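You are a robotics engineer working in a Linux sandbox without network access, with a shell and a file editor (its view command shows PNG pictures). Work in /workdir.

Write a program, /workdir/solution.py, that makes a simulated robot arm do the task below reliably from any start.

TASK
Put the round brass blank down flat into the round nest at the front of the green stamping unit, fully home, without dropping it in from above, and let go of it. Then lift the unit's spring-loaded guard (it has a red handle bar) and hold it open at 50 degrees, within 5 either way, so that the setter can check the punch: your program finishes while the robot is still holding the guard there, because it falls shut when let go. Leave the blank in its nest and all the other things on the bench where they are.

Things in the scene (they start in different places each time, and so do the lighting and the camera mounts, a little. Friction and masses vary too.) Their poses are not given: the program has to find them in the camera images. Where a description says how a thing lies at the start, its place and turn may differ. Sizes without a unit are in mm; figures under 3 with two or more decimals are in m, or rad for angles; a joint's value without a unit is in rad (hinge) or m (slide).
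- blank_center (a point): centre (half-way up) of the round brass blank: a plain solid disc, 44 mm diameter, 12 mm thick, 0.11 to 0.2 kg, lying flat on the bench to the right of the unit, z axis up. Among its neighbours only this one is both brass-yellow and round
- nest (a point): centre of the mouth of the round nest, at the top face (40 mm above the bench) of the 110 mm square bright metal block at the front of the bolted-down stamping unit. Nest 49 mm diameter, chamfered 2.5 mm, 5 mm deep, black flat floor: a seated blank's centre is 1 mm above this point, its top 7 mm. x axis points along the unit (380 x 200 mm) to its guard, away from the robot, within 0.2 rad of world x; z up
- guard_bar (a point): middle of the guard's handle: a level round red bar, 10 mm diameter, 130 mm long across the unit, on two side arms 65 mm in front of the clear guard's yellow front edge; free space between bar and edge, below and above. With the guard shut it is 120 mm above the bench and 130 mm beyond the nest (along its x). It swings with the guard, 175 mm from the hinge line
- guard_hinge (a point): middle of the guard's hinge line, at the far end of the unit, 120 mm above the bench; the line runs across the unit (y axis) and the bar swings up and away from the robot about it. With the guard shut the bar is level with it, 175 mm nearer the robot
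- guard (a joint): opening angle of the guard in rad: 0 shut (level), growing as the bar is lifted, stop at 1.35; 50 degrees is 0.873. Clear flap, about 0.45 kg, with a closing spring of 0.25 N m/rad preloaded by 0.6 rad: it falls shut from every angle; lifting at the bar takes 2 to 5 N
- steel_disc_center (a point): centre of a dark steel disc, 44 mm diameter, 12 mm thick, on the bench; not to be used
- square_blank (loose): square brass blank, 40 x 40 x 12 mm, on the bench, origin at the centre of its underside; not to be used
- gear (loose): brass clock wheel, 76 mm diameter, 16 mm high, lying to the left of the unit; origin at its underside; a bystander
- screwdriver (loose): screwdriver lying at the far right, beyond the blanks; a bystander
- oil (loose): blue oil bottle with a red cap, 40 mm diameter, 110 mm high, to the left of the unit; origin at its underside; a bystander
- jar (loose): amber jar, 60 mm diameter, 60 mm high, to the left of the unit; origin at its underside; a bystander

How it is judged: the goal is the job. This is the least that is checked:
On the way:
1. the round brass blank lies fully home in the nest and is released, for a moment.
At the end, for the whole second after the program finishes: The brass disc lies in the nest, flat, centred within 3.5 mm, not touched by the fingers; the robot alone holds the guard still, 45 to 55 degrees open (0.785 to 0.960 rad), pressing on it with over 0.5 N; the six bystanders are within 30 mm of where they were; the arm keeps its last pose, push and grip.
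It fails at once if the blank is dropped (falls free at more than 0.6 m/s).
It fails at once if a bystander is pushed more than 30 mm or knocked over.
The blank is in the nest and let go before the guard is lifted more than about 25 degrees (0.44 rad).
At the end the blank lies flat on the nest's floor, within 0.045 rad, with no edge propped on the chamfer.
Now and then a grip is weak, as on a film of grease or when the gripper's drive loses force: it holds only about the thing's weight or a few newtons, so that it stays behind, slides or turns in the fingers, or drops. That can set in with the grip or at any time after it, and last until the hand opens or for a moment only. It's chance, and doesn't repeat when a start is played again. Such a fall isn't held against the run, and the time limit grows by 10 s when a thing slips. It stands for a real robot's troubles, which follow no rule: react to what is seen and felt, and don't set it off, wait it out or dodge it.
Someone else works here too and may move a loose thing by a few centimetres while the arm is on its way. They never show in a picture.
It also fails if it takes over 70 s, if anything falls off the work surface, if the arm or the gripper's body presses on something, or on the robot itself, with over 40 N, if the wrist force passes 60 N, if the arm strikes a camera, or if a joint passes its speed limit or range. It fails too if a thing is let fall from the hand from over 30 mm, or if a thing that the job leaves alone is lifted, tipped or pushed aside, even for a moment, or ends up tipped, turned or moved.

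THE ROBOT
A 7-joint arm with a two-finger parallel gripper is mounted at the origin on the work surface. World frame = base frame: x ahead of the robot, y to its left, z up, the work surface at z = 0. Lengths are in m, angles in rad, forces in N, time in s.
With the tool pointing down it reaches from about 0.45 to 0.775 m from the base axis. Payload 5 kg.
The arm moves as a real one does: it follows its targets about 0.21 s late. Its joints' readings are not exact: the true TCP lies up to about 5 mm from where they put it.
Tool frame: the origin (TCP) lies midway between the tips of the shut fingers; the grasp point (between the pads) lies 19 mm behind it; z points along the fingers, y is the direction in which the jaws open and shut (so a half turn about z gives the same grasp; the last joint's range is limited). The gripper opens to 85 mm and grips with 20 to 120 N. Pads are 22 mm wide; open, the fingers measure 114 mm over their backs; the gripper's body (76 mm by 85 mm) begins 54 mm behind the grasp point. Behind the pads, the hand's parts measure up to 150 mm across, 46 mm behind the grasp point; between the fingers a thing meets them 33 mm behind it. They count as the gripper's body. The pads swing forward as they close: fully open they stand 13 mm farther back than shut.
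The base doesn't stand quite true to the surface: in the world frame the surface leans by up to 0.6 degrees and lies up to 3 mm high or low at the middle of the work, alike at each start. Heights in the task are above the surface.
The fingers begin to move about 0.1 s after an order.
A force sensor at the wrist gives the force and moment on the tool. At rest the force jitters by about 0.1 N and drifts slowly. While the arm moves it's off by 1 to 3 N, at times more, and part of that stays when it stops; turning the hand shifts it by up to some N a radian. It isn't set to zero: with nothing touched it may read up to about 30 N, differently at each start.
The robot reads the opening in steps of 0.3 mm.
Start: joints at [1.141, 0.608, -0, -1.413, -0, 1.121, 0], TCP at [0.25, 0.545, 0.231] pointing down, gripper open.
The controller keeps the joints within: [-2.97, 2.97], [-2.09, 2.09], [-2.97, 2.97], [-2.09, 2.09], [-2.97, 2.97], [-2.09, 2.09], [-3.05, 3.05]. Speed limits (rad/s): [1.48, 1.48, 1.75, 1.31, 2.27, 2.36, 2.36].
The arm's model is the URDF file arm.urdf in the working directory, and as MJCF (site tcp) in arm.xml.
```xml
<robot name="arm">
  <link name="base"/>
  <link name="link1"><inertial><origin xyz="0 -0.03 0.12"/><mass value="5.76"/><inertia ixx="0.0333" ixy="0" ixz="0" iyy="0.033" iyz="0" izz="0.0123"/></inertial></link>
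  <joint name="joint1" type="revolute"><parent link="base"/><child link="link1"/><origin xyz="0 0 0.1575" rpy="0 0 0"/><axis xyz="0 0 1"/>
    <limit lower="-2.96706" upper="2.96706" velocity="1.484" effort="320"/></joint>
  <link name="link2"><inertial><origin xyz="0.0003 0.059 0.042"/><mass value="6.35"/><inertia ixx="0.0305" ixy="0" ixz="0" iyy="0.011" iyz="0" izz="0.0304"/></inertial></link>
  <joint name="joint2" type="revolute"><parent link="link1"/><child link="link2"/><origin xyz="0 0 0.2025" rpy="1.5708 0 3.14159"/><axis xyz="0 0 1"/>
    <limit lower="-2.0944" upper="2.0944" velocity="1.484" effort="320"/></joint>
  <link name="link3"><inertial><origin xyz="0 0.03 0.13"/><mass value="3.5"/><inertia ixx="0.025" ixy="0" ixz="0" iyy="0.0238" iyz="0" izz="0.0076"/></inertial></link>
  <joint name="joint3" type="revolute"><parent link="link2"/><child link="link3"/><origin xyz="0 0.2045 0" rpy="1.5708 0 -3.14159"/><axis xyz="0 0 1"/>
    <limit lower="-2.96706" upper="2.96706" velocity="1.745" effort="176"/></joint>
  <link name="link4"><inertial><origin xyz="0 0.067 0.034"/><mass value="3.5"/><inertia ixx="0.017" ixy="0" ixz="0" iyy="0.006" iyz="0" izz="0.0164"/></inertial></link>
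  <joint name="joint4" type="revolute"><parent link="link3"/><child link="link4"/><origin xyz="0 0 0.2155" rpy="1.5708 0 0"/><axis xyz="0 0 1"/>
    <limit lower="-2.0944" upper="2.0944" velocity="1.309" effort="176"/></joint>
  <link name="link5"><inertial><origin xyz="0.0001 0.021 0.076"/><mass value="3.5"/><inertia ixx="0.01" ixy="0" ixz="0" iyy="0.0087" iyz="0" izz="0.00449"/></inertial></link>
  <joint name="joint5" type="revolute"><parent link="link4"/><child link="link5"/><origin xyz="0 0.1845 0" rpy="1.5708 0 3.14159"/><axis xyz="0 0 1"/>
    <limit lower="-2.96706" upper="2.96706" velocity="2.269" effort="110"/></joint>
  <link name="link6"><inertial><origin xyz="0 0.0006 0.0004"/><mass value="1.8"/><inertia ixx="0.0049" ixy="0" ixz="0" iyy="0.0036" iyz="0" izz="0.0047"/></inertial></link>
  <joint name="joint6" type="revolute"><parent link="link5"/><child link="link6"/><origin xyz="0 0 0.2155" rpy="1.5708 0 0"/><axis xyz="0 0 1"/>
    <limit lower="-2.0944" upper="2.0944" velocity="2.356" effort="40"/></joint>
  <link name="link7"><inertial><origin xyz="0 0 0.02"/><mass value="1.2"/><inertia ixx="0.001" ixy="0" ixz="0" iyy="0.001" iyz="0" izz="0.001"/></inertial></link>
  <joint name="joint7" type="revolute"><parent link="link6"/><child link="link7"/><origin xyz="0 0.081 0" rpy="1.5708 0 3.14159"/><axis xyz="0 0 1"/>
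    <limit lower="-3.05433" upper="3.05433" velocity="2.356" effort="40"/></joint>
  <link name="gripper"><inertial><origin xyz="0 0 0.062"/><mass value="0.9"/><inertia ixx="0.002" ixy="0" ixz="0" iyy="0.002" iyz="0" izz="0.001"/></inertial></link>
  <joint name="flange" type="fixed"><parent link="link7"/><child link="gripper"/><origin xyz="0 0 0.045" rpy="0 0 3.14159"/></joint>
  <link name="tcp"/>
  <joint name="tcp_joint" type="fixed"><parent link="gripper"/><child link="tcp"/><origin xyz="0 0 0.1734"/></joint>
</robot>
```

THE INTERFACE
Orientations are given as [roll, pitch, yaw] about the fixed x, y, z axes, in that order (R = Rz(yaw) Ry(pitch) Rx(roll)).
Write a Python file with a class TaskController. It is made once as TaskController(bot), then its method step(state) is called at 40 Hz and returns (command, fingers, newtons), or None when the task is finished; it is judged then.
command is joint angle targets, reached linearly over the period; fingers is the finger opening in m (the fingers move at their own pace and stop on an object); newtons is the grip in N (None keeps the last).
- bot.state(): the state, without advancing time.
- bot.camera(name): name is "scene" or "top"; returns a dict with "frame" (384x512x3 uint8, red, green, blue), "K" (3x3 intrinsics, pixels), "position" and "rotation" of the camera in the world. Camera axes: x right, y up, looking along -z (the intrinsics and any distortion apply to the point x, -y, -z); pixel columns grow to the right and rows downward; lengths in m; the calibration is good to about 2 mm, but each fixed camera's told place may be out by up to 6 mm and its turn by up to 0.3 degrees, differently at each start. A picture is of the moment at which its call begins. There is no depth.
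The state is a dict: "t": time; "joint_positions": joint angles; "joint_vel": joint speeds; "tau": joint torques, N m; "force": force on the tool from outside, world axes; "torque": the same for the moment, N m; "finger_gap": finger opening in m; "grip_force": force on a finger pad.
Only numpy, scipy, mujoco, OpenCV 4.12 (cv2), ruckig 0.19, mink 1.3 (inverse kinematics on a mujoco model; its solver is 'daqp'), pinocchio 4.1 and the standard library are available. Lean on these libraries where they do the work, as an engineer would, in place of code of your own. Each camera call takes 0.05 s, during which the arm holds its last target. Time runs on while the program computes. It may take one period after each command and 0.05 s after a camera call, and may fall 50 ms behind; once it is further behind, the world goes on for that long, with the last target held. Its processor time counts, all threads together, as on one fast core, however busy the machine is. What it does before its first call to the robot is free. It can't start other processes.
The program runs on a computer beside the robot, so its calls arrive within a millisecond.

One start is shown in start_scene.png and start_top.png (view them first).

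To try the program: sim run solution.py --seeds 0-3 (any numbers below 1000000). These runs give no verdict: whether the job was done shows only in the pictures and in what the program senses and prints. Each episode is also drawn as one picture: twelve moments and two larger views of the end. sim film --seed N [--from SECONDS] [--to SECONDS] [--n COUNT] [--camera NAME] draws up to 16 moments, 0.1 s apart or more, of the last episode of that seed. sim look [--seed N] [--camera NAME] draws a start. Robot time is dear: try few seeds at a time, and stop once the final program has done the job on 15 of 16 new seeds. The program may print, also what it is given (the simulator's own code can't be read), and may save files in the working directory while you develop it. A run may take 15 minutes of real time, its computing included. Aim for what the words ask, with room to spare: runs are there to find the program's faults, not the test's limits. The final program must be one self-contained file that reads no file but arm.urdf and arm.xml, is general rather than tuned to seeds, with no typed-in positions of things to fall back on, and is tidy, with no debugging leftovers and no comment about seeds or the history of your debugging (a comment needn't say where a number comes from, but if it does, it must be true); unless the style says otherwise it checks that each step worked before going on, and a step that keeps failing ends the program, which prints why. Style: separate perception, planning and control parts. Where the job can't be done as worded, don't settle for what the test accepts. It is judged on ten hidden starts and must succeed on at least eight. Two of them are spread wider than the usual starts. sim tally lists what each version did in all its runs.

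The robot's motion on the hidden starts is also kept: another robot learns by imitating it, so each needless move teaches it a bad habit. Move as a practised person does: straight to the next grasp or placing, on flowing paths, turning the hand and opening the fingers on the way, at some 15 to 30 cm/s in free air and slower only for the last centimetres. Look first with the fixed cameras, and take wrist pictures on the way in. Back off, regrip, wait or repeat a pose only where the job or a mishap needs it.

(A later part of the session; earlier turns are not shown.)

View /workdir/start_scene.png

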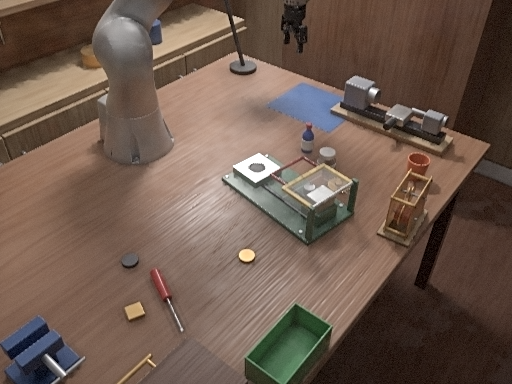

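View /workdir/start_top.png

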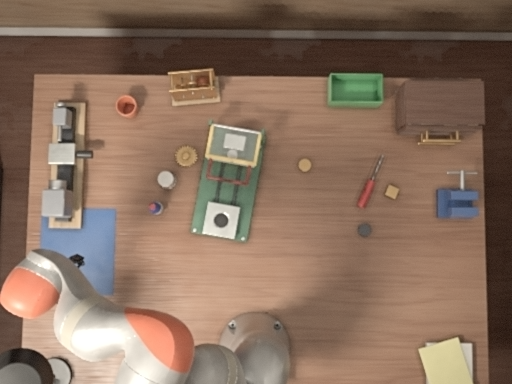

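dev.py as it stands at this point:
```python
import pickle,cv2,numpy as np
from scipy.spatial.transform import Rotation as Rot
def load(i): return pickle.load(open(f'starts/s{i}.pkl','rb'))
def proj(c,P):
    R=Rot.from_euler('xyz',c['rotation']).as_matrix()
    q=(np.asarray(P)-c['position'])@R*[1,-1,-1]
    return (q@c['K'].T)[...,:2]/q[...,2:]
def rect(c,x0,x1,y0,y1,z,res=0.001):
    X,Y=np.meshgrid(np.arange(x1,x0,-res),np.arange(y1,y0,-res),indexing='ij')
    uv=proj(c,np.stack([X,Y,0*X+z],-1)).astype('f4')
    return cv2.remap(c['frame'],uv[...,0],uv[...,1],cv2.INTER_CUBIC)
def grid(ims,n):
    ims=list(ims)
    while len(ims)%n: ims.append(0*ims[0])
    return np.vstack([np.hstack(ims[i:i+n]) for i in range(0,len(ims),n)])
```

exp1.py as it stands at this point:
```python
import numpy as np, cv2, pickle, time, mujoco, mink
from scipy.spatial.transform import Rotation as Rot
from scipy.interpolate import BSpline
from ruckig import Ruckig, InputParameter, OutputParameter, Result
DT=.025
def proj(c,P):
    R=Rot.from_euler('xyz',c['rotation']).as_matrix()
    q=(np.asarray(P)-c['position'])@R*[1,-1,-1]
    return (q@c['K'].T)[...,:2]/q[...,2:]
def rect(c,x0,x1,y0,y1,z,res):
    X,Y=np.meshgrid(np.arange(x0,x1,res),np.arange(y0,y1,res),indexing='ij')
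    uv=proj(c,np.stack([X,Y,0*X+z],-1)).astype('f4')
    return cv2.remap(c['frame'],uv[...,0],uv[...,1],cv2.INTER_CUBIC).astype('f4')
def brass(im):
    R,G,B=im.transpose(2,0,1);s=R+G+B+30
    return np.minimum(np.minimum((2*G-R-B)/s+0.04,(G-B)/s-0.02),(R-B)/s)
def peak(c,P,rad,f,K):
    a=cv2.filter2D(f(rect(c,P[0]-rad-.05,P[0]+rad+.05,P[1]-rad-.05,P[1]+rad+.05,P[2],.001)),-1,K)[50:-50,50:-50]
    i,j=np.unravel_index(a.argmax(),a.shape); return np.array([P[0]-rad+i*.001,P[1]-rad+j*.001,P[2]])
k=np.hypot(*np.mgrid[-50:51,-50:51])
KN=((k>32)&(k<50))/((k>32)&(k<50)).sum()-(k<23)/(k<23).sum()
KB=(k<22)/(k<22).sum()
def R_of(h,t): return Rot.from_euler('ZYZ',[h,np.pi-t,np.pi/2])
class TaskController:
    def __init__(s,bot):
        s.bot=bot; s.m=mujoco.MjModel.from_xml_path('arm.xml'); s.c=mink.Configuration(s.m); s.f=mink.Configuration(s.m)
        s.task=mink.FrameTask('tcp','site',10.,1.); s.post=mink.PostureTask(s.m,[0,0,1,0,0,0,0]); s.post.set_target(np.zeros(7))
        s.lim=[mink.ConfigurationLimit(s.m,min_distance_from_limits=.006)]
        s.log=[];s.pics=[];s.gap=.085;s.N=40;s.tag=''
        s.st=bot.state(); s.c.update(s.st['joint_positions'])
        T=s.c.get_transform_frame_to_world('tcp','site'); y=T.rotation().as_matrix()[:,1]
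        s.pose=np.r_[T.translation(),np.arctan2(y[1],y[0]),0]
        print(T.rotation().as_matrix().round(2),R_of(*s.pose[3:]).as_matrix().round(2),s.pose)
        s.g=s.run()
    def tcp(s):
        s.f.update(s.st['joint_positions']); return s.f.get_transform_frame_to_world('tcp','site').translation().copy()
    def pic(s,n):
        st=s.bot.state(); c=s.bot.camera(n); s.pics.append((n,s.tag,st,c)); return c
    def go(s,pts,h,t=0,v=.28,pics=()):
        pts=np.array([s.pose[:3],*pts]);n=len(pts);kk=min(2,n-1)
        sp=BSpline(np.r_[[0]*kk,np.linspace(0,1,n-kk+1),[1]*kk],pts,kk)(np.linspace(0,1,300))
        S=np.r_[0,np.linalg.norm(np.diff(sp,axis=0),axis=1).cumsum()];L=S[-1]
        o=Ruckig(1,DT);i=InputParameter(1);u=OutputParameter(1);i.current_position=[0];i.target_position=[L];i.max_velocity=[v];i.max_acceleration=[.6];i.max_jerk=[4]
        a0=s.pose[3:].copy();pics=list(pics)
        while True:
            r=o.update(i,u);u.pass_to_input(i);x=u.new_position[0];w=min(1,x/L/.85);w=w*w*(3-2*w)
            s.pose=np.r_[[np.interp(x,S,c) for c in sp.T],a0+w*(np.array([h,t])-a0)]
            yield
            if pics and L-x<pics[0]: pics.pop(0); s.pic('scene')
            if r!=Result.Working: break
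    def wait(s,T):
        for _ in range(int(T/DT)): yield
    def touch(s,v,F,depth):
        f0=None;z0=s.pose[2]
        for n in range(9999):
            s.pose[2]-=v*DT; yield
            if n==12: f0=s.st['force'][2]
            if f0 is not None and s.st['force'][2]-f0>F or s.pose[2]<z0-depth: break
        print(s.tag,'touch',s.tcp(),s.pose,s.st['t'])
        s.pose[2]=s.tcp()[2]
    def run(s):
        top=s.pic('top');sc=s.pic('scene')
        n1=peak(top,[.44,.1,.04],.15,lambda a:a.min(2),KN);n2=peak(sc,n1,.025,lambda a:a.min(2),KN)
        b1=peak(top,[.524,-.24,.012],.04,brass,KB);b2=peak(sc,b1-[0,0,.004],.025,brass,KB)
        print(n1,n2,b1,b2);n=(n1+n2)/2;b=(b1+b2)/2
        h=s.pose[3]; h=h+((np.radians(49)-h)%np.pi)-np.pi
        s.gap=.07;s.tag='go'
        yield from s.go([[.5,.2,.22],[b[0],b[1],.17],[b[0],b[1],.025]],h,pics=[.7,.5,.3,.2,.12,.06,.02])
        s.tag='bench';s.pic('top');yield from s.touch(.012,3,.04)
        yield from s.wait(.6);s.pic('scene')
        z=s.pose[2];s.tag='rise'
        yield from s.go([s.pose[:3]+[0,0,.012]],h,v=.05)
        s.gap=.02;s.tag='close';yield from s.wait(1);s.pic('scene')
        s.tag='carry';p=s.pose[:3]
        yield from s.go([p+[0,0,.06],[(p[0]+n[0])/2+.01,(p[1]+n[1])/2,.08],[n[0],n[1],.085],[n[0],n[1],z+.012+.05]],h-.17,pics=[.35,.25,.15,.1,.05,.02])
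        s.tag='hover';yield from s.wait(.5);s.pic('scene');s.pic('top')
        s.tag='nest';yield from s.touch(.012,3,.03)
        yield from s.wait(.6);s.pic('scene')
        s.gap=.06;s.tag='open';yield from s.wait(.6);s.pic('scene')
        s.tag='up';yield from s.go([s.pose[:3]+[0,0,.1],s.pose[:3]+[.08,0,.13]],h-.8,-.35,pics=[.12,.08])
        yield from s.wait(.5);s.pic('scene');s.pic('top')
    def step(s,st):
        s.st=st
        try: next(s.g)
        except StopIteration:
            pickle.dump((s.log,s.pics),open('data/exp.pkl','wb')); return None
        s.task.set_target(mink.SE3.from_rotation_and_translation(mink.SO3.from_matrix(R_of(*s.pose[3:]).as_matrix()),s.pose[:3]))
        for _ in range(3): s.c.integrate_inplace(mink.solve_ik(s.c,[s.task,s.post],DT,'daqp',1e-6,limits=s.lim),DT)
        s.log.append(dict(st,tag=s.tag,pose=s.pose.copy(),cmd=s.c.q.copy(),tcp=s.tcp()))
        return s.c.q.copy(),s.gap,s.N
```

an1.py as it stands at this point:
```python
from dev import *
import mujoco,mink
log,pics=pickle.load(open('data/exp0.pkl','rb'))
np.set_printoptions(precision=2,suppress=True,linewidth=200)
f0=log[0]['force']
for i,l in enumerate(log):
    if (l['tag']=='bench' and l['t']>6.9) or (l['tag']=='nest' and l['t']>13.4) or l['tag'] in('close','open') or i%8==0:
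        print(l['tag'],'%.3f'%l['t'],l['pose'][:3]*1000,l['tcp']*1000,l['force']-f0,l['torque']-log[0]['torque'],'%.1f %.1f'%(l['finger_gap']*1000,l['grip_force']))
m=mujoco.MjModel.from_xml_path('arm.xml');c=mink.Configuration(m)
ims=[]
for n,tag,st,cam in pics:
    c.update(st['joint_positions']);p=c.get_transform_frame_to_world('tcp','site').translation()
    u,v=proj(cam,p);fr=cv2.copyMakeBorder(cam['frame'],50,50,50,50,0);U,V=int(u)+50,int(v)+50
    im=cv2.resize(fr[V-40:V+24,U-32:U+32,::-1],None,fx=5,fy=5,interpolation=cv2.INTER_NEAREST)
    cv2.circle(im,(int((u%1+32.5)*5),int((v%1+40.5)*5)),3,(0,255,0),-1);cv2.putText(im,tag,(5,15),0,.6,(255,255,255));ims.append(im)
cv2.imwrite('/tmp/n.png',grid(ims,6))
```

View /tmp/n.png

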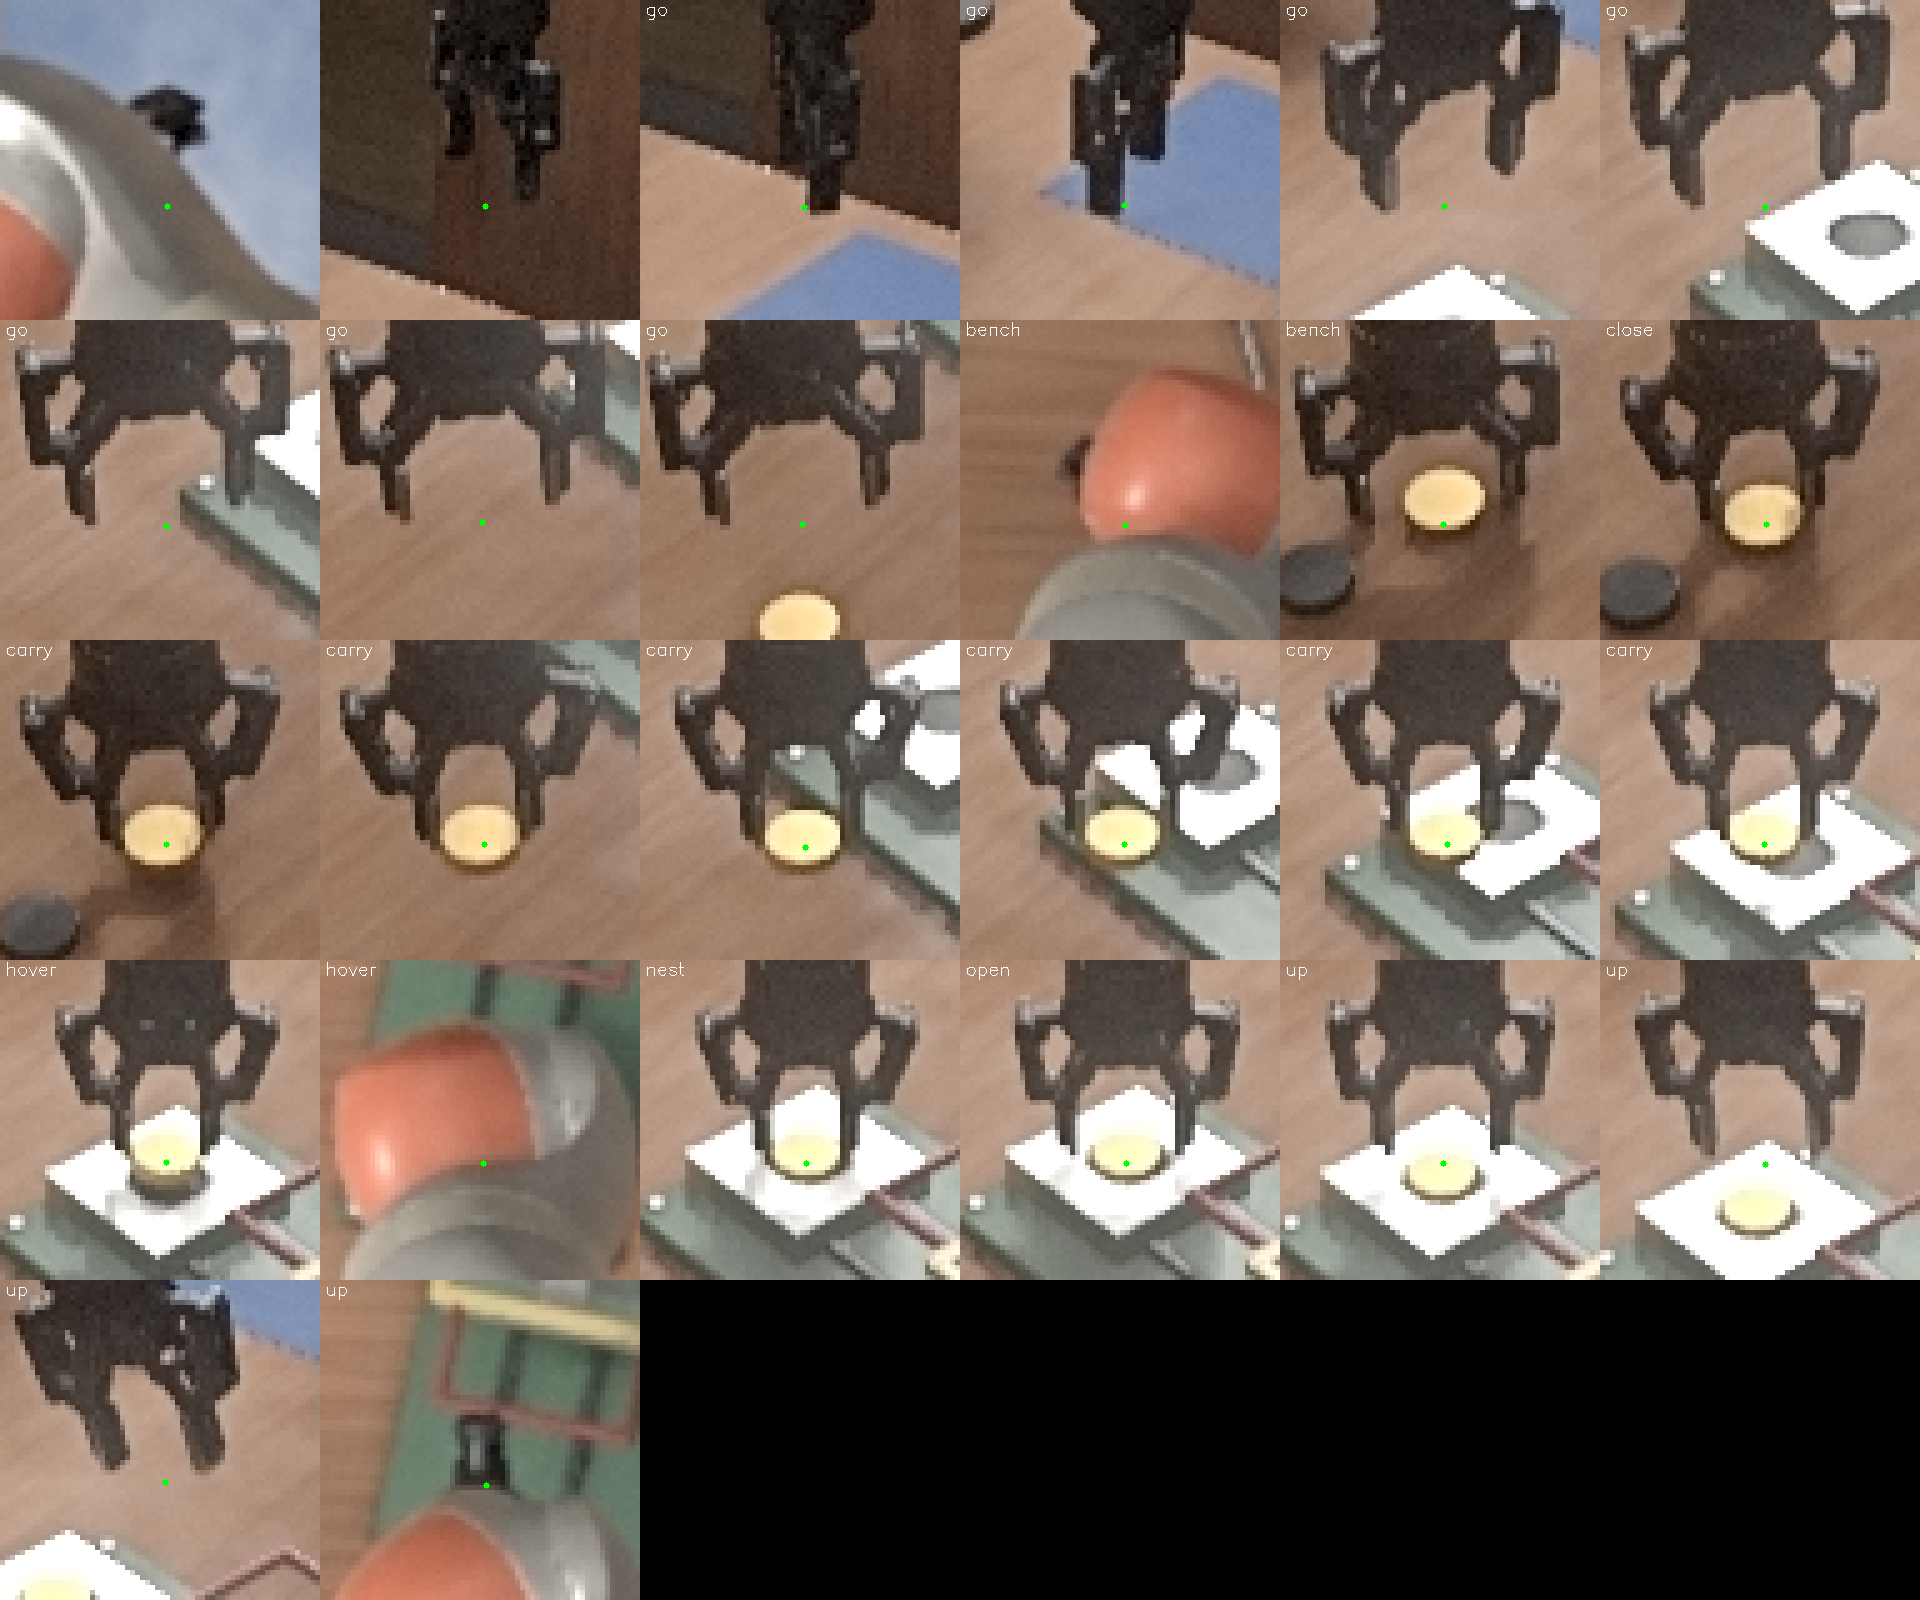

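```bash
cd /workdir; cat > an2.py <<'E'
from dev import *
from scipy.optimize import least_squares
from scipy import signal
log,pics=pickle.load(open('data/exp0.pkl','rb'))
t=np.array([l['t'] for l in log]);cmd=np.array([l['cmd'] for l in log]);q=np.array([l['joint_positions'] for l in log])
T=[0.];C=[cmd[0]]
for i in range(len(t)-1):
    T+= [t[i+1]-.025+1e-9,t[i+1]];C+=[cmd[max(i-1,0)],cmd[i]]
tt=np.arange(0,t[-1],.001);C=np.array(C)
for j in (0,1,3,5,6):
    u=np.interp(tt,T,C[:,j])-C[0,j]
    def res(p):
        y=np.interp(tt-p[0],tt,u)
        for tau in p[1:]:
            a=np.exp(-.001/abs(tau));y=signal.lfilter([1-a],[1,-a],y)
        return np.interp(t,tt,y)+C[0,j]-q[:,j]
    r=least_squares(res,[.02,.1,.05,.02],x_scale=.01);print(j,r.x.round(4),r.fun.std())
v=np.array([l['joint_vel'] for l in log]);print(np.abs(v).max(0));print(np.c_[t,v[:,0],v[:,4],v[:,6]][60:110].round(3))
print(q[-1],q[250])
E
python an2.py
```

```text
0 [0.0339 0.1076 0.0536 0.0088] 1.9001112581019902e-05
1 [0.0347 0.1078 0.0541 0.0073] 0.0001634370168137934
3 [0.0344 0.1088 0.0545 0.0061] 6.37866863157894e-05
5 [3.540e-02 1.083e-01 5.960e-02 1.000e-04] 0.00022642234315899788
6 [0.037  0.1093 0.0571 0.    ] 4.057998374266435e-05
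[0.56025522 0.53037447 0.00829828 0.36157004 0.77193014 0.51693907
 1.85842472]
[[ 1.650e+00 -5.200e-01 -0.000e+00  3.220e-01]
 [ 1.675e+00 -5.210e-01  1.000e-03  3.370e-01]
 [ 1.700e+00 -5.300e-01 -1.000e-03  3.430e-01]
 [ 1.725e+00 -5.320e-01 -3.000e-03  3.520e-01]
 [ 1.750e+00 -5.360e-01 -2.000e-03  3.580e-01]
 [ 1.775e+00 -5.410e-01 -2.000e-03  3.670e-01]
 [ 1.800e+00 -5.470e-01 -2.000e-03  3.740e-01]
 [ 1.825e+00 -5.470e-01  2.000e-03  3.780e-01]
 [ 1.850e+00 -5.500e-01 -0.000e+00  3.830e-01]
 [ 1.875e+00 -5.510e-01 -0.000e+00  3.860e-01]
 [ 1.900e+00 -5.540e-01  1.000e-03  3.920e-01]
 [ 1.925e+00 -5.570e-01  4.000e-03  3.990e-01]
 [ 1.950e+00 -5.570e-01 -0.000e+00  4.010e-01]
 [ 1.975e+00 -5.590e-01 -0.000e+00  4.050e-01]
 [ 2.000e+00 -5.570e-01 -5.000e-03  4.020e-01]
 [ 2.025e+00 -5.600e-01  3.000e-03  4.070e-01]
 [ 2.100e+00 -5.200e-01  2.000e-03  3.760e-01]
 [ 2.125e+00 -4.640e-01  0.000e+00  3.370e-01]
 [ 2.150e+00 -4.370e-01  2.000e-03  3.160e-01]
 [ 2.175e+00 -4.320e-01  1.000e-03  3.170e-01]
 [ 2.200e+00 -4.390e-01  2.000e-03  3.200e-01]
 [ 2.225e+00 -4.560e-01  0.000e+00  3.280e-01]
 [ 2.250e+00 -4.690e-01  1.000e-03  3.360e-01]
 [ 2.275e+00 -4.810e-01  2.000e-03  3.400e-01]
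 [ 2.300e+00 -4.960e-01 -0.000e+00  3.460e-01]
 [ 2.325e+00 -5.080e-01 -2.000e-03  3.540e-01]
 [ 2.350e+00 -5.160e-01  0.000e+00  3.580e-01]
 [ 2.375e+00 -5.220e-01 -1.000e-03  3.570e-01]
 [ 2.400e+00 -5.310e-01  0.000e+00  3.550e-01]
 [ 2.425e+00 -5.340e-01  1.000e-03  3.500e-01]
 [ 2.450e+00 -5.370e-01 -3.000e-03  3.510e-01]
 [ 2.475e+00 -5.410e-01  1.000e-03  3.430e-01]
 [ 2.500e+00 -5.430e-01 -2.000e-03  3.420e-01]
 [ 2.525e+00 -5.440e-01  2.000e-03  3.300e-01]
 [ 2.550e+00 -5.460e-01 -1.000e-03  3.240e-01]
 [ 2.575e+00 -5.470e-01 -1.000e-03  3.170e-01]
 [ 2.600e+00 -5.500e-01 -1.000e-03  3.070e-01]
 [ 2.625e+00 -5.490e-01  4.000e-03  2.990e-01]
 [ 2.650e+00 -5.450e-01  3.000e-03  2.870e-01]
 [ 2.675e+00 -5.460e-01 -0.000e+00  2.770e-01]
 [ 2.700e+00 -5.480e-01 -3.000e-03  2.650e-01]
 [ 2.725e+00 -5.460e-01  2.000e-03  2.510e-01]
 [ 2.750e+00 -5.420e-01  4.000e-03  2.380e-01]
 [ 2.775e+00 -5.450e-01  1.000e-03  2.230e-01]
 [ 2.800e+00 -5.450e-01 -0.000e+00  2.090e-01]
 [ 2.875e+00 -5.050e-01  2.000e-03  1.590e-01]
 [ 2.900e+00 -4.500e-01  1.000e-03  1.370e-01]
 [ 2.925e+00 -4.220e-01  1.000e-03  1.170e-01]
 [ 2.950e+00 -4.170e-01  1.000e-03  1.060e-01]
 [ 2.975e+00 -4.240e-01 -2.000e-03  9.000e-02]]
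[ 1.98162245e-01  4.19299396e-01 -1.72931951e-06 -1.97247485e+00
 -1.24007779e-01  4.05903195e-01  1.81913364e+00] [-4.26265704e-01  9.10701190e-01 -3.68781339e-06 -1.57914174e+00
 -6.39393389e-06  6.51741146e-01  2.89328160e-01]
```

```bash
cd /workdir; python - <<'E'
s=open('exp1.py').read()
a=s.index("        s.tag='nest';yield");b=s.index("    def step")
s=s[:a]+'''        c=s.pose[:3].copy()
        for k,o in enumerate([(0,0)]+[(d*x,d*y) for x,y in((.78,.63),(-.78,-.63),(-.63,.78),(.63,-.78)) for d in(2.5,4,5.5,7)]+[(0,0)]):
            s.tag='mv';yield from s.go([[s.pose[0],s.pose[1],.048],[c[0]+o[0]/1e3,c[1]+o[1]/1e3,.0475]],s.pose[3],v=.05)
            yield from s.wait(.3)
            s.tag=f't{k} {o[0]:.1f},{o[1]:.1f}';yield from s.touch(.006,2.5,.015)
            yield from s.wait(.35)
        s.gap=.06;s.tag='open';yield from s.wait(.6);s.pic('scene')
'''+s[b:]
s=s.replace("print(s.tag,'touch',s.tcp(),s.pose,s.st['t'])","pass").replace("s.touch(.012,3,.04)","s.touch(.008,3,.04)").replace("b[1],.025]","b[1],.005]").replace("if n==12","if n==6")
open('exp2.py','w').write(s)
E
sim run exp2.py --seeds 0; cp data/exp.pkl data/exp2.pkl; cat > an3.py <<'E'
from dev import *
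log,pics=pickle.load(open('data/exp2.pkl','rb'))
np.set_printoptions(precision=2,suppress=True,linewidth=200)
tags=list(dict.fromkeys(l['tag'] for l in log if l['tag'][0]=='t' or l['tag']=='bench'))
for t in tags:
    L=[l for l in log if l['tag']==t];F=np.array([np.r_[l['force'],l['torque']] for l in L])
    i=np.argmax(F[6:,2]-F[6,2]>2.5)+6;F=F-np.median(F[max(0,i-8):i-1],0);print(t,'z %.2f'%(L[i]['tcp'][2]*1e3))
    for j in (i,F[:,2].argmax(),min(len(F)-1,i+12)):
        f,m=F[j,:3],F[j,3:];Lh=.178
        print('    ',f,'lat/fz',f[:2]/f[2],'cop',np.array([-(m[1]+Lh*f[0]),m[0]-Lh*f[1]])/f[2]*1e3,'gap %.1f'%(L[j]['finger_gap']*1e3))
E
python an3.py
```

```text
seed 0: ran (46.98 s)
  peaks (forces smoothed over 0.04 s; joint_speed as a share of its limit): {'wrist_N': 23.71, 'joint_speed': 0.38}
  printed:
    [[ 0.42  0.91 -0.  ]
     [ 0.91 -0.42  0.  ]
     [ 0.   -0.   -1.  ]] [[ 0.42  0.91  0.  ]
     [ 0.91 -0.42 -0.  ]
     [-0.    0.   -1.  ]] [ 0.25000628  0.54542131  0.23132075 -0.42979777  0.        ]
    [0.459 0.09  0.04 ] [0.456 0.096 0.04 ] [ 0.525 -0.24   0.012] [ 0.521 -0.235  0.008]
seed 0 drawn, picture: /workdir/pics/film_28_0.png
1 run
bench z -5.96
     [-1.86  0.97 11.04] lat/fz [-0.17  0.09] cop [-30.84 -32.8 ] gap 70.2
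     [-6.17  3.36 26.52] lat/fz [-0.23  0.13] cop [-23.06 -15.12] gap 70.2
     [-2.29  1.39  7.82] lat/fz [-0.29  0.18] cop [-33.13 -26.82] gap 70.2
t0 0.0,0.0 z 39.72
     [-2.09 -0.45 11.86] lat/fz [-0.18 -0.04] cop [-3.82 -4.65] gap 41.6
     [-5.25 -0.93 24.68] lat/fz [-0.21 -0.04] cop [-4.51 -5.61] gap 41.6
     [-1.9  -0.18  8.79] lat/fz [-0.22 -0.02] cop [ -2.38 -10.04] gap 41.6
t1 2.0,1.6 z 39.72
     [-2.13 -0.32 12.03] lat/fz [-0.18 -0.03] cop [-3.81 -5.25] gap 41.6
     [-5.15 -0.65 24.75] lat/fz [-0.21 -0.03] cop [-5.25 -7.32] gap 41.6
     [-1.84 -0.14  9.03] lat/fz [-0.2  -0.02] cop [-2.22 -9.4 ] gap 41.6
t2 3.1,2.5 z 44.50
     [-0.47  0.05  2.91] lat/fz [-0.16  0.02] cop [19.67 17.09] gap 41.6
     [-1.28  0.31  6.  ] lat/fz [-0.21  0.05] cop [18.53  7.57] gap 41.6
     [-0.55 -0.11  3.46] lat/fz [-0.16 -0.03] cop [20.41 -4.33] gap 41.6
t3 4.3,3.5 z 44.77
     [-0.63  0.55  2.69] lat/fz [-0.24  0.21] cop [ 23.97 -14.36] gap 41.6
     [-1.54  0.25 10.54] lat/fz [-0.15  0.02] cop [13.82  0.87] gap 41.6
     [-0.06  0.04  3.06] lat/fz [-0.02  0.01] cop [22.2  -9.98] gap 41.6
t4 5.5,4.4 z 44.77
     [-0.91  0.    3.71] lat/fz [-0.24  0.  ] cop [22.89  8.12] gap 41.6
     [-2.68 -0.58 13.66] lat/fz [-0.2  -0.04] cop [12.45  6.68] gap 41.6
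     [-0.67 -0.15  4.33] lat/fz [-0.15 -0.03] cop [21.15  3.2 ] gap 41.6
t5 -2.0,-1.6 z 44.65
     [-0.75  0.44  5.85] lat/fz [-0.13  0.07] cop [-24.02 -10.17] gap 41.6
     [-2.33  0.73 12.6 ] lat/fz [-0.18  0.06] cop [-18.55 -13.7 ] gap 41.6
     [-1.27 -0.09  5.83] lat/fz [-0.22 -0.02] cop [-23.99 -10.63] gap 41.6
t6 -3.1,-2.5 z 44.77
     [-0.49  0.41  3.37] lat/fz [-0.14  0.12] cop [ -8.07 -23.33] gap 41.6
     [-2.09  0.17 13.65] lat/fz [-0.15  0.01] cop [-18.35 -15.  ] gap 41.6
     [-0.84 -0.09  4.85] lat/fz [-0.17 -0.02] cop [-22.2  -17.69] gap 41.6
t7 -4.3,-3.5 z 44.78
     [-0.51 -0.12  4.39] lat/fz [-0.12 -0.03] cop [-3.48 -4.07] gap 41.6
     [-2.58 -0.14 15.7 ] lat/fz [-0.16 -0.01] cop [-14.35 -12.99] gap 41.6
     [-1.04 -0.3   5.52] lat/fz [-0.19 -0.06] cop [-16.5  -10.39] gap 41.6
t8 -5.5,-4.4 z 44.78
     [-0.66  0.    4.73] lat/fz [-0.14  0.  ] cop [-3.32 -6.87] gap 41.6
     [-2.57  0.01 16.56] lat/fz [-0.16  0.  ] cop [-16.16 -15.19] gap 41.6
     [-0.99  0.07  5.63] lat/fz [-0.18  0.01] cop [-18.15 -22.11] gap 41.6
t9 -1.6,2.0 z 39.71
     [-1.79 -0.33 11.63] lat/fz [-0.15 -0.03] cop [-5.76 -5.98] gap 41.6
     [-4.97 -0.97 24.73] lat/fz [-0.2  -0.04] cop [-5.46 -5.21] gap 41.6
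     [-1.54 -0.15  9.08] lat/fz [-0.17 -0.02] cop [ -8.03 -10.51] gap 41.6
t10 -2.5,3.1 z 39.72
     [-1.67 -0.29 10.29] lat/fz [-0.16 -0.03] cop [-5.39 -5.6 ] gap 41.6
     [-4.88 -0.89 23.64] lat/fz [-0.21 -0.04] cop [-5.02 -5.78] gap 41.6
     [-1.89 -0.41  8.23] lat/fz [-0.23 -0.05] cop [-8.47 -4.55] gap 41.6
t11 -3.5,4.3 z 44.35
     [ 0.2  -0.51  2.97] lat/fz [ 0.07 -0.17] cop [-12.54  -0.04] gap 41.6
     [ 0.35 -0.48  4.2 ] lat/fz [ 0.08 -0.11] cop [ -8.39 -16.56] gap 41.6
     [-0.43  0.28  2.48] lat/fz [-0.17  0.11] cop [-14.1    1.12] gap 41.6
t12 -4.4,5.5 z 44.50
     [ 0.35 -0.51  3.48] lat/fz [ 0.1  -0.15] cop [-22.56 -15.21] gap 41.6
     [ 0.53 -0.74  5.81] lat/fz [ 0.09 -0.13] cop [-25.18 -20.06] gap 41.6
     [-0.46  0.02  3.18] lat/fz [-0.14  0.01] cop [-13.31 -15.26] gap 41.6
t13 1.6,-2.0 z 44.49
     [-0.08  0.4   2.88] lat/fz [-0.03  0.14] cop [-20.84 -23.8 ] gap 41.6
     [-0.44  0.74  4.77] lat/fz [-0.09  0.16] cop [-16.38 -22.68] gap 41.6
     [-0.07 -0.34  2.78] lat/fz [-0.02 -0.12] cop [ -8.36 -26.93] gap 41.6
t14 2.5,-3.1 z 44.50
     [-0.72  0.49  4.09] lat/fz [-0.18  0.12] cop [ -1.46 -14.59] gap 41.6
     [-1.36  1.07  7.38] lat/fz [-0.18  0.14] cop [ -5.23 -20.1 ] gap 41.6
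     [-0.72  0.04  4.06] lat/fz [-0.18  0.01] cop [  0.63 -32.94] gap 41.6
t15 3.5,-4.3 z 44.64
     [-0.53  0.71  3.51] lat/fz [-0.15  0.2 ] cop [ -5.95 -28.99] gap 41.6
     [-1.18  0.71  7.65] lat/fz [-0.15  0.09] cop [-10.37 -15.77] gap 41.6
     [-0.26 -0.36  3.8 ] lat/fz [-0.07 -0.09] cop [ -8.19 -21.84] gap 41.6
t16 4.4,-5.5 z 44.65
     [-0.72  0.73  4.52] lat/fz [-0.16  0.16] cop [-10.41 -19.91] gap 41.6
     [-1.53  0.82  9.77] lat/fz [-0.16  0.08] cop [-8.74 -9.1 ] gap 41.6
     [-0.58 -0.64  4.31] lat/fz [-0.13 -0.15] cop [ -2.02 -12.22] gap 41.6
t17 0.0,0.0 z 39.72
     [-2.07 -0.34 11.77] lat/fz [-0.18 -0.03] cop [-4.45 -4.93] gap 41.6
     [-5.29 -0.81 24.73] lat/fz [-0.21 -0.03] cop [-4.19 -6.01] gap 41.6
     [-1.67 -0.22  8.92] lat/fz [-0.19 -0.02] cop [-6.43 -8.1 ] gap 41.6
```

```bash
cd /workdir; cat > an3.py <<'E'
from dev import *
log,pics=pickle.load(open('data/exp2.pkl','rb'))
np.set_printoptions(precision=1,suppress=True,linewidth=250)
tags=list(dict.fromkeys(l['tag'] for l in log if l['tag'][0]=='t'))
for k in (0,1,2,5,9,10,11,13):
    t=tags[k]
    L=[l for l in log if l['tag']==t];F=np.array([np.r_[l['force'],l['torque'],l['grip_force']] for l in L]);z=np.array([l['tcp'][2]*1e3 for l in L])
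    F=F-np.median(F[4:14],0);print(t);s=slice(14,len(L)-10,2 if k in(0,1,9,10) else 1)
    print(' z ',z[s]);
    for j,n in enumerate('xyz'): print(' f'+n,F[s,j])
    print(' mx',F[s,3]*10);print(' my',F[s,4]*10)
E
python an3.py
```

```text
t0 0.0,0.0
 z  [46.5 46.2 46.  45.7 45.4 45.1 44.8 44.5 44.2 43.9 43.6 43.3 43.  42.7 42.4 42.1 41.8 41.5 41.2 40.9 40.6 40.3 40.  39.7 39.6]
 fx [ 0.  -0.  -0.3 -0.  -0.4 -0.5 -0.  -0.1  0.1 -0.  -0.1 -0.4 -0.1 -0.2 -0.1 -0.2  0.  -0.   0.1  0.2 -0.  -0.1 -0.  -2.2 -4.9]
 fy [ 0.   0.3  0.3  0.3  0.3  0.2  0.3  0.3  0.3  0.3  0.1  0.1  0.4  0.2  0.3  0.  -0.1 -0.   0.3 -0.   0.2  0.1 -0.2 -0.4 -0.8]
 fz [ 0.3  0.1 -0.  -0.1  0.2  0.4  0.2  0.2  0.3  0.2  0.1  0.3  0.3  0.2  0.1  0.2  0.2  0.2 -0.1  0.2  0.4  0.2 -0.2 12.  23.6]
 mx [-0.   0.   0.   0.1  0.1 -0.   0.   0.1 -0.   0.1  0.   0.1  0.1  0.1  0.   0.   0.   0.1  0.1  0.   0.1 -0.1 -0.1 -1.3 -2.6]
 my [ 0.1  0.1  0.2  0.1  0.1  0.1 -0.  -0.   0.1  0.   0.   0.   0.   0.  -0.  -0.1 -0.  -0.  -0.   0.1  0.   0.1  0.   4.2  9.5]
t1 2.0,1.6
 z  [46.5 46.2 45.9 45.7 45.4 45.1 44.8 44.5 44.2 43.9 43.6 43.3 43.  42.7 42.4 42.1 41.8 41.5 41.2 40.9 40.6 40.3 40.  39.7 39.6]
 fx [-0.1  0.1 -0.1  0.1  0.2 -0.  -0.1 -0.  -0.2 -0.1 -0.   0.1 -0.1  0.1  0.2 -0.  -0.2 -0.1  0.4  0.5  0.4  0.2  0.2 -1.9 -4.5]
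 fy [-0.1 -0.   0.1 -0.1 -0.2  0.1 -0.1  0.1  0.1  0.1  0.1 -0.1 -0.  -0.2 -0.1 -0.1 -0.1 -0.3  0.1 -0.1 -0.   0.1  0.1 -0.3 -0.6]
 fz [-0.   0.   0.1 -0.2 -0.2 -0.  -0.1  0.1  0.1  0.2  0.3  0.1 -0.1  0.1  0.2 -0.   0.   0.3  0.1  0.1  0.1 -0.2 -0.1 11.9 23. ]
 mx [-0.   0.1 -0.  -0.1 -0.  -0.   0.  -0.  -0.  -0.   0.  -0.1  0.  -0.1  0.1 -0.  -0.  -0.1 -0.  -0.1  0.  -0.   0.  -1.2 -2.6]
 my [-0.1 -0.1 -0.   0.  -0.  -0.1 -0.1  0.   0.  -0.   0.  -0.   0.  -0.   0.   0.  -0.1 -0.1 -0.  -0.1 -0.1 -0.  -0.   4.2  9.4]
t2 3.1,2.5
 z  [46.5 46.4 46.2 46.1 45.9 45.8 45.7 45.5 45.4 45.2 45.1 44.9 44.8 44.6 44.5 44.4 44.2]
 fx [-0.3  0.1 -0.2 -0.2  0.   0.  -0.2 -0.1 -0.1  0.1 -0.2 -0.1 -0.1 -0.6 -0.6 -0.7 -1.1]
 fy [ 0.1  0.1 -0.1  0.  -0.  -0.1 -0.1 -0.1 -0.1  0.2 -0.2  0.   0.   0.1 -0.   0.2  0.2]
 fz [-0.  -0.1 -0.1 -0.2 -0.3 -0.2  0.  -0.2 -0.1 -0.3 -0.1 -0.3  0.2  1.6  2.8  4.1  5.3]
 mx [ 0.  -0.   0.1 -0.1 -0.   0.  -0.1 -0.1 -0.1 -0.  -0.1 -0.1  0.2  0.3  0.5  0.6  0.8]
 my [ 0.1  0.  -0.   0.   0.  -0.   0.  -0.   0.   0.1  0.   0.   0.2  0.2  0.3  0.4  0.9]
t5 -2.0,-1.6
 z  [46.5 46.4 46.2 46.1 45.9 45.8 45.7 45.5 45.4 45.2 45.1 44.9 44.8 44.6 44.5 44.4]
 fx [-0.1 -0.1  0.   0.  -0.2 -0.2 -0.   0.  -0.1  0.1 -0.1  0.2 -0.3 -0.8 -1.5 -2. ]
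 fy [ 0.1 -0.1 -0.  -0.  -0.2 -0.1  0.2  0.1  0.3  0.2  0.1  0.1  0.4  0.6  0.7  0.9]
 fz [-0.2 -0.1 -0.1 -0.2 -0.1 -0.  -0.1 -0.  -0.2  0.  -0.1  0.2  2.3  5.8  9.  11.8]
 mx [-0.   0.  -0.  -0.  -0.   0.1  0.  -0.1  0.   0.1 -0.   0.   0.3  0.2 -0.1 -0.2]
 my [ 0.  -0.   0.  -0.   0.   0.  -0.  -0.   0.1 -0.   0.1 -0.1  1.   2.7  4.3  5.9]
t9 -1.6,2.0
 z  [46.5 46.2 45.9 45.7 45.4 45.1 44.8 44.5 44.2 43.9 43.6 43.3 43.  42.7 42.4 42.1 41.8 41.5 41.2 40.9 40.6 40.3 40.  39.7 39.6]
 fx [ 0.6  0.2  0.3  0.1  0.1 -0.1 -0.1  0.2  0.3  0.2  0.4  0.4  0.3 -0.1  0.1  0.3 -0.   0.1  0.3  0.1 -0.1  0.   0.  -1.8 -4.4]
 fy [-0.   0.2  0.   0.2  0.3  0.1  0.1  0.1  0.4  0.5 -0.   0.1 -0.1 -0.3 -0.1 -0.2 -0.   0.1  0.1  0.4  0.1  0.3  0.1 -0.1 -0.5]
 fz [ 0.  -0.3  0.1  0.1 -0.1 -0.3 -0.1  0.1 -0.   0.2  0.1  0.2  0.1 -0.1  0.   0.2  0.   0.2 -0.1 -0.3 -0.2 -0.3 -0.2 11.4 23.1]
 mx [-0.   0.   0.1  0.1  0.1  0.1  0.1  0.2  0.1  0.1  0.1  0.   0.  -0.   0.2  0.  -0.   0.   0.   0.1  0.   0.   0.1 -1.2 -2.7]
 my [-0.  -0.  -0.  -0.  -0.1  0.   0.1 -0.   0.1  0.1  0.   0.1 -0.  -0.  -0.  -0.   0.   0.1  0.  -0.   0.1  0.  -0.   3.9  9.3]
t10 -2.5,3.1
 z  [46.5 46.2 45.9 45.7 45.4 45.1 44.8 44.5 44.2 43.9 43.6 43.3 43.  42.7 42.4 42.1 41.8 41.5 41.2 40.9 40.6 40.3 40.  39.7 39.6]
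 fx [-0.   0.   0.1  0.3  0.1  0.2  0.   0.2  0.1  0.3  0.2  0.3  0.3  0.2  0.4  0.3  0.3  0.1  0.5  0.4  0.4  0.5  0.5 -1.3 -3.7]
 fy [-0.  -0.   0.1  0.1  0.2  0.  -0.1 -0.1  0.1 -0.  -0.2 -0.1  0.1  0.3 -0.1  0.4 -0.   0.1  0.   0.   0.  -0.  -0.1 -0.3 -0.9]
 fz [ 0.1  0.1  0.1 -0.5 -0.2 -0.3  0.   0.1 -0.   0.1 -0.1 -0.  -0.1  0.1  0.1  0.1 -0.2 -0.  -0.1  0.1 -0.   0.2  0.  10.5 22.5]
 mx [-0.1  0.   0.   0.1 -0.  -0.1 -0.  -0.1 -0.1 -0.1 -0.1 -0.1 -0.1 -0.1 -0.1 -0.2 -0.2 -0.1 -0.1 -0.1 -0.2 -0.1 -0.1 -1.2 -2.8]
 my [-0.  -0.  -0.  -0.  -0.  -0.1 -0.1 -0.2 -0.3 -0.4 -0.3 -0.4 -0.5 -0.6 -0.6 -0.6 -0.7 -0.7 -0.7 -0.7 -0.8 -0.7 -0.8  2.8  8.1]
t11 -3.5,4.3
 z  [46.5 46.4 46.2 46.1 45.9 45.8 45.7 45.5 45.4 45.2 45.1 44.9 44.8 44.6 44.5 44.4 44.2 44.1]
 fx [-0.1  0.1  0.1  0.1 -0.2  0.1  0.2  0.2  0.2  0.  -0.   0.1 -0.  -0.1 -0.   0.2 -0.1  0.2]
 fy [ 0.3 -0.1 -0.1 -0.   0.  -0.2 -0.1 -0.2 -0.2 -0.4 -0.3 -0.3 -0.2 -0.4 -0.7 -0.8 -0.9 -0.8]
 fz [-0.1 -0.1  0.1 -0.  -0.1 -0.3 -0.1 -0.   0.1  0.1  0.   0.1  0.6  1.4  2.   3.   3.6  4.1]
 mx [-0.1  0.1 -0.  -0.1  0.  -0.1 -0.   0.  -0.1 -0.1 -0.1 -0.1 -0.2 -0.5 -0.8 -1.  -1.2 -1.4]
 my [-0.   0.  -0.1  0.  -0.1 -0.1 -0.  -0.  -0.  -0.  -0.1 -0.  -0.  -0.1  0.  -0.   0.  -0.1]
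t13 1.6,-2.0
 z  [46.5 46.4 46.2 46.1 45.9 45.8 45.7 45.5 45.4 45.2 45.1 44.9 44.8 44.6 44.5 44.4 44.2]
 fx [ 0.2  0.1 -0.   0.2 -0.1 -0.1  0.   0.1  0.1  0.   0.   0.1  0.1 -0.3 -0.  -0.3 -0.3]
 fy [-0.  -0.3 -0.3 -0.4 -0.2 -0.2 -0.3 -0.5 -0.4 -0.4 -0.4 -0.4 -0.4 -0.1 -0.   0.1  0.2]
 fz [-0.2 -0.1  0.   0.   0.1  0.1 -0.  -0.1  0.  -0.   0.1 -0.2  0.6  1.7  2.9  3.7  4.4]
 mx [-0.   0.1  0.  -0.  -0.  -0.  -0.1 -0.1  0.  -0.  -0.  -0.1 -0.1 -0.1 -0.   0.1  0.1]
 my [ 0.  -0.   0.   0.  -0.  -0.   0.  -0.  -0.1 -0.1 -0.   0.   0.2  0.5  0.7  1.1  1.4]
```

```bash
cd /workdir; cat > an4.py <<'E'
# average unit appearance in its own frame, to read off plate / guard dimensions
from dev import *
from exp1 import peak,KN
def warp(c,n,yaw,z,res=.0005):
    X,Y=np.meshgrid(np.arange(.36,-.09,-res),np.arange(.13,-.13,-res),indexing='ij')
    P=np.stack([n[0]+X*np.cos(yaw)-Y*np.sin(yaw),n[1]+X*np.sin(yaw)+Y*np.cos(yaw),0*X+z],-1)
    uv=proj(c,P).astype('f4');return cv2.remap(c['frame'],uv[...,0],uv[...,1],cv2.INTER_CUBIC).astype('f4')
acc={}
for i in range(24):
    d=load(i);c=d['top'][0];n=peak(c,[.44,.1,.04],.15,lambda a:a.min(2),KN);n2=peak(d['scene'][0],n,.025,lambda a:a.min(2),KN)
    def sc(y):
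        a=warp(c,n,y,.12,.002);return -np.abs(a-a[:,::-1])[20:130,15:-15].mean()
    ys=np.arange(-.3,.3,.004);y=ys[np.argmax([sc(y) for y in ys])];print(i,n,round(np.hypot(*n[:2]),3),round(y,3),(n2-n).round(3))
    for k,cc,nn,z in(('a',c,n,.012),('b',c,n,.12),('c',d['scene'][0],n2,.012),('d',d['scene'][0],n2,.12)): acc[k]=acc.get(k,0)+warp(cc,nn,y,z)/24
ims=[]
for a in acc.values():
    a=np.ascontiguousarray(a[...,::-1].clip(0,255).astype('u1'))
    for x in range(-50,360,50): cv2.line(a,(0,720-2*x),(15,720-2*x),(0,255,255));cv2.putText(a,str(x),(16,724-2*x),0,.4,(0,255,255))
    for y in range(-100,101,50): cv2.line(a,(260-2*y,880),(260-2*y,900),(0,255,255))
    ims.append(a)
cv2.imwrite('/tmp/n.png',np.hstack(ims))
E
python an4.py
```

View /tmp/n.png

```text
0 [0.459 0.09  0.04 ] 0.468 -0.2 [-0.004  0.006  0.   ]
1 [0.416 0.049 0.04 ] 0.419 0.172 [ 0.01  -0.014  0.   ]
2 [0.45  0.133 0.04 ] 0.469 -0.168 [-0.004  0.     0.   ]
3 [0.42 0.02 0.04] 0.42 0.032 [ 0.009 -0.002  0.   ]
4 [0.455 0.107 0.04 ] 0.467 -0.172 [-0.002 -0.002  0.   ]
5 [0.46  0.168 0.04 ] 0.49 -0.092 [ 0.001 -0.008  0.   ]
6 [0.421 0.072 0.04 ] 0.427 -0.052 [-0.002 -0.002  0.   ]
7 [0.459 0.071 0.04 ] 0.464 -0.108 [-0.001  0.003  0.   ]
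8 [0.435 0.115 0.04 ] 0.45 0.112 [ 0.02  -0.012  0.   ]
9 [0.43  0.055 0.04 ] 0.434 0.104 [-0.007  0.     0.   ]
10 [0.474 0.101 0.04 ] 0.485 -0.144 [ 0.01  -0.001  0.   ]
11 [0.396 0.133 0.04 ] 0.418 -0.188 [ 0.007 -0.013  0.   ]
12 [0.378 0.22  0.04 ] 0.437 -0.132 [ 0.014 -0.023  0.   ]
13 [0.458 0.174 0.04 ] 0.49 -0.104 [-0.001 -0.016  0.   ]
14 [0.424 0.118 0.04 ] 0.44 0.144 [-0.001  0.     0.   ]
15 [0.444 0.215 0.04 ] 0.493 -0.18 [ 0.008 -0.005  0.   ]
16 [0.434 0.074 0.04 ] 0.44 -0.06 [0.013 0.005 0.   ]
17 [0.461 0.044 0.04 ] 0.463 -0.06 [ 0.014 -0.01   0.   ]
18 [ 0.426 -0.002  0.04 ] 0.426 -0.168 [ 0.009 -0.005  0.   ]
19 [0.472 0.057 0.04 ] 0.475 -0.172 [-0.009 -0.006  0.   ]
20 [0.445 0.108 0.04 ] 0.458 0.012 [ 0.012 -0.003  0.   ]
21 [0.471 0.129 0.04 ] 0.488 -0.168 [-0.007 -0.008  0.   ]
22 [0.452 0.087 0.04 ] 0.46 0.056 [ 0.002 -0.002  0.   ]
23 [0.449 0.032 0.04 ] 0.45 -0.164 [ 0.    -0.001  0.   ]
```

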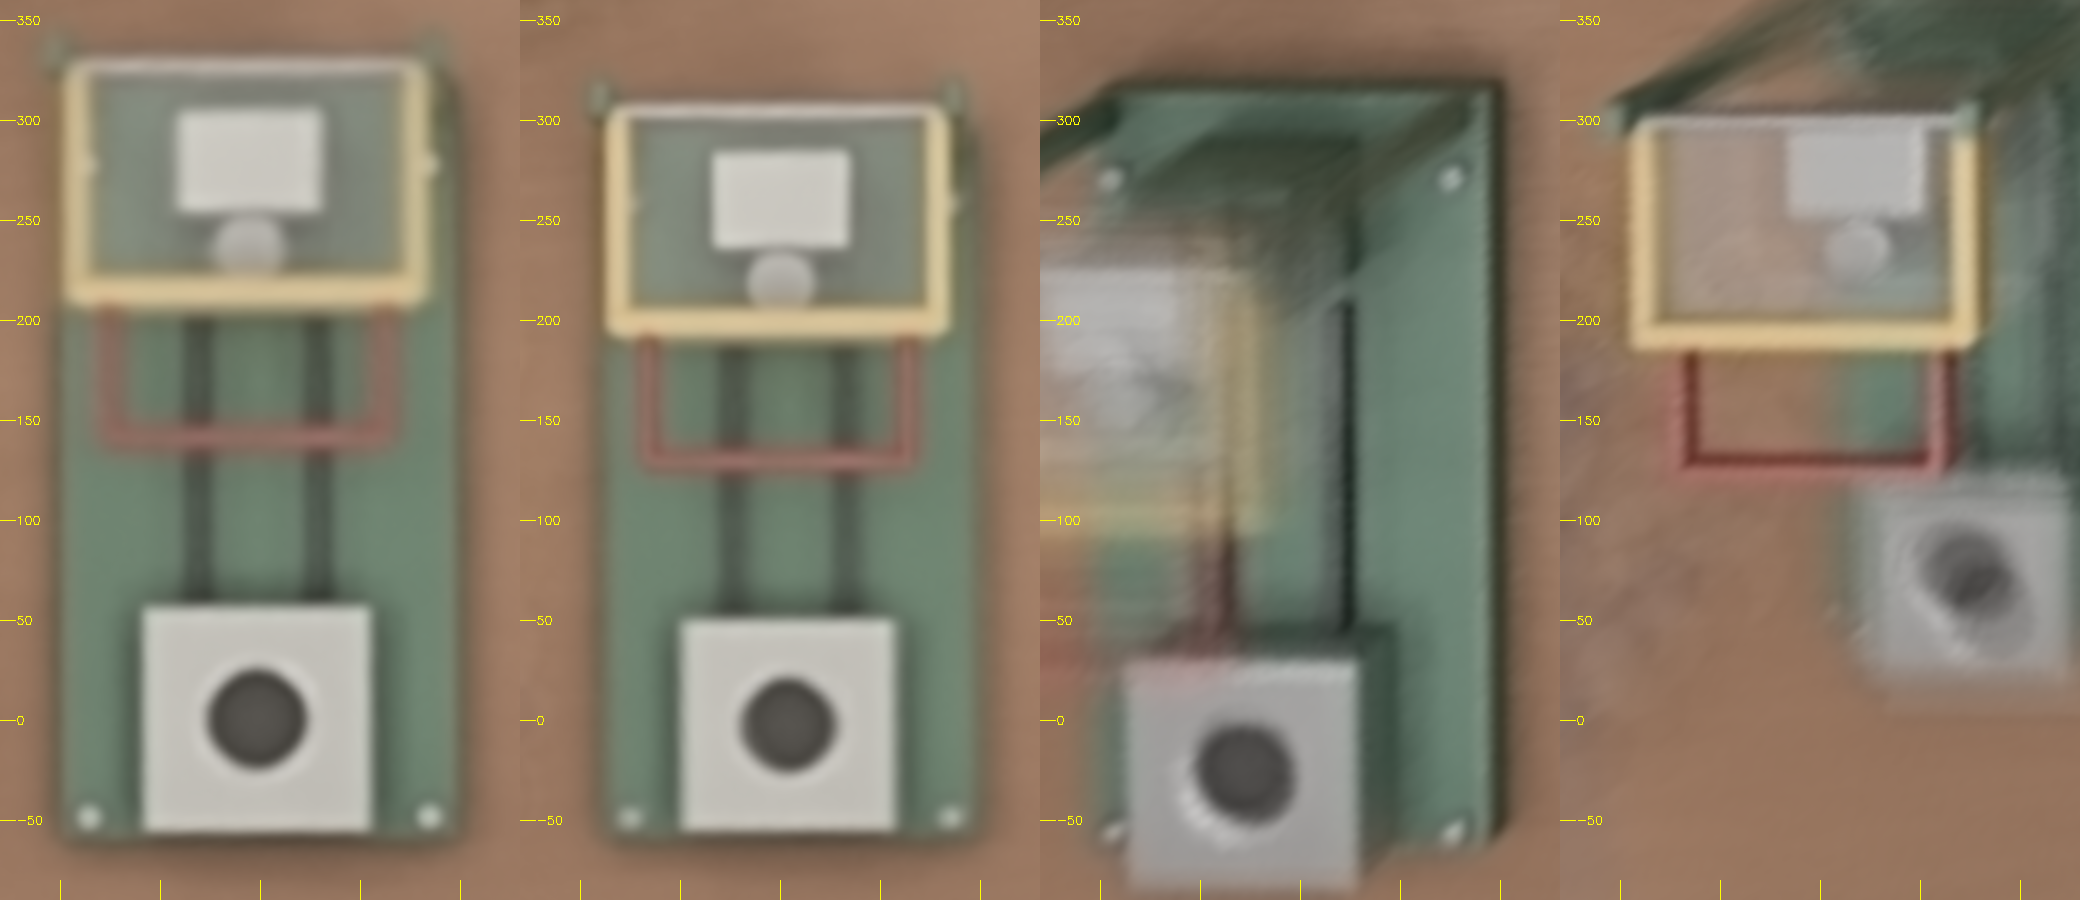

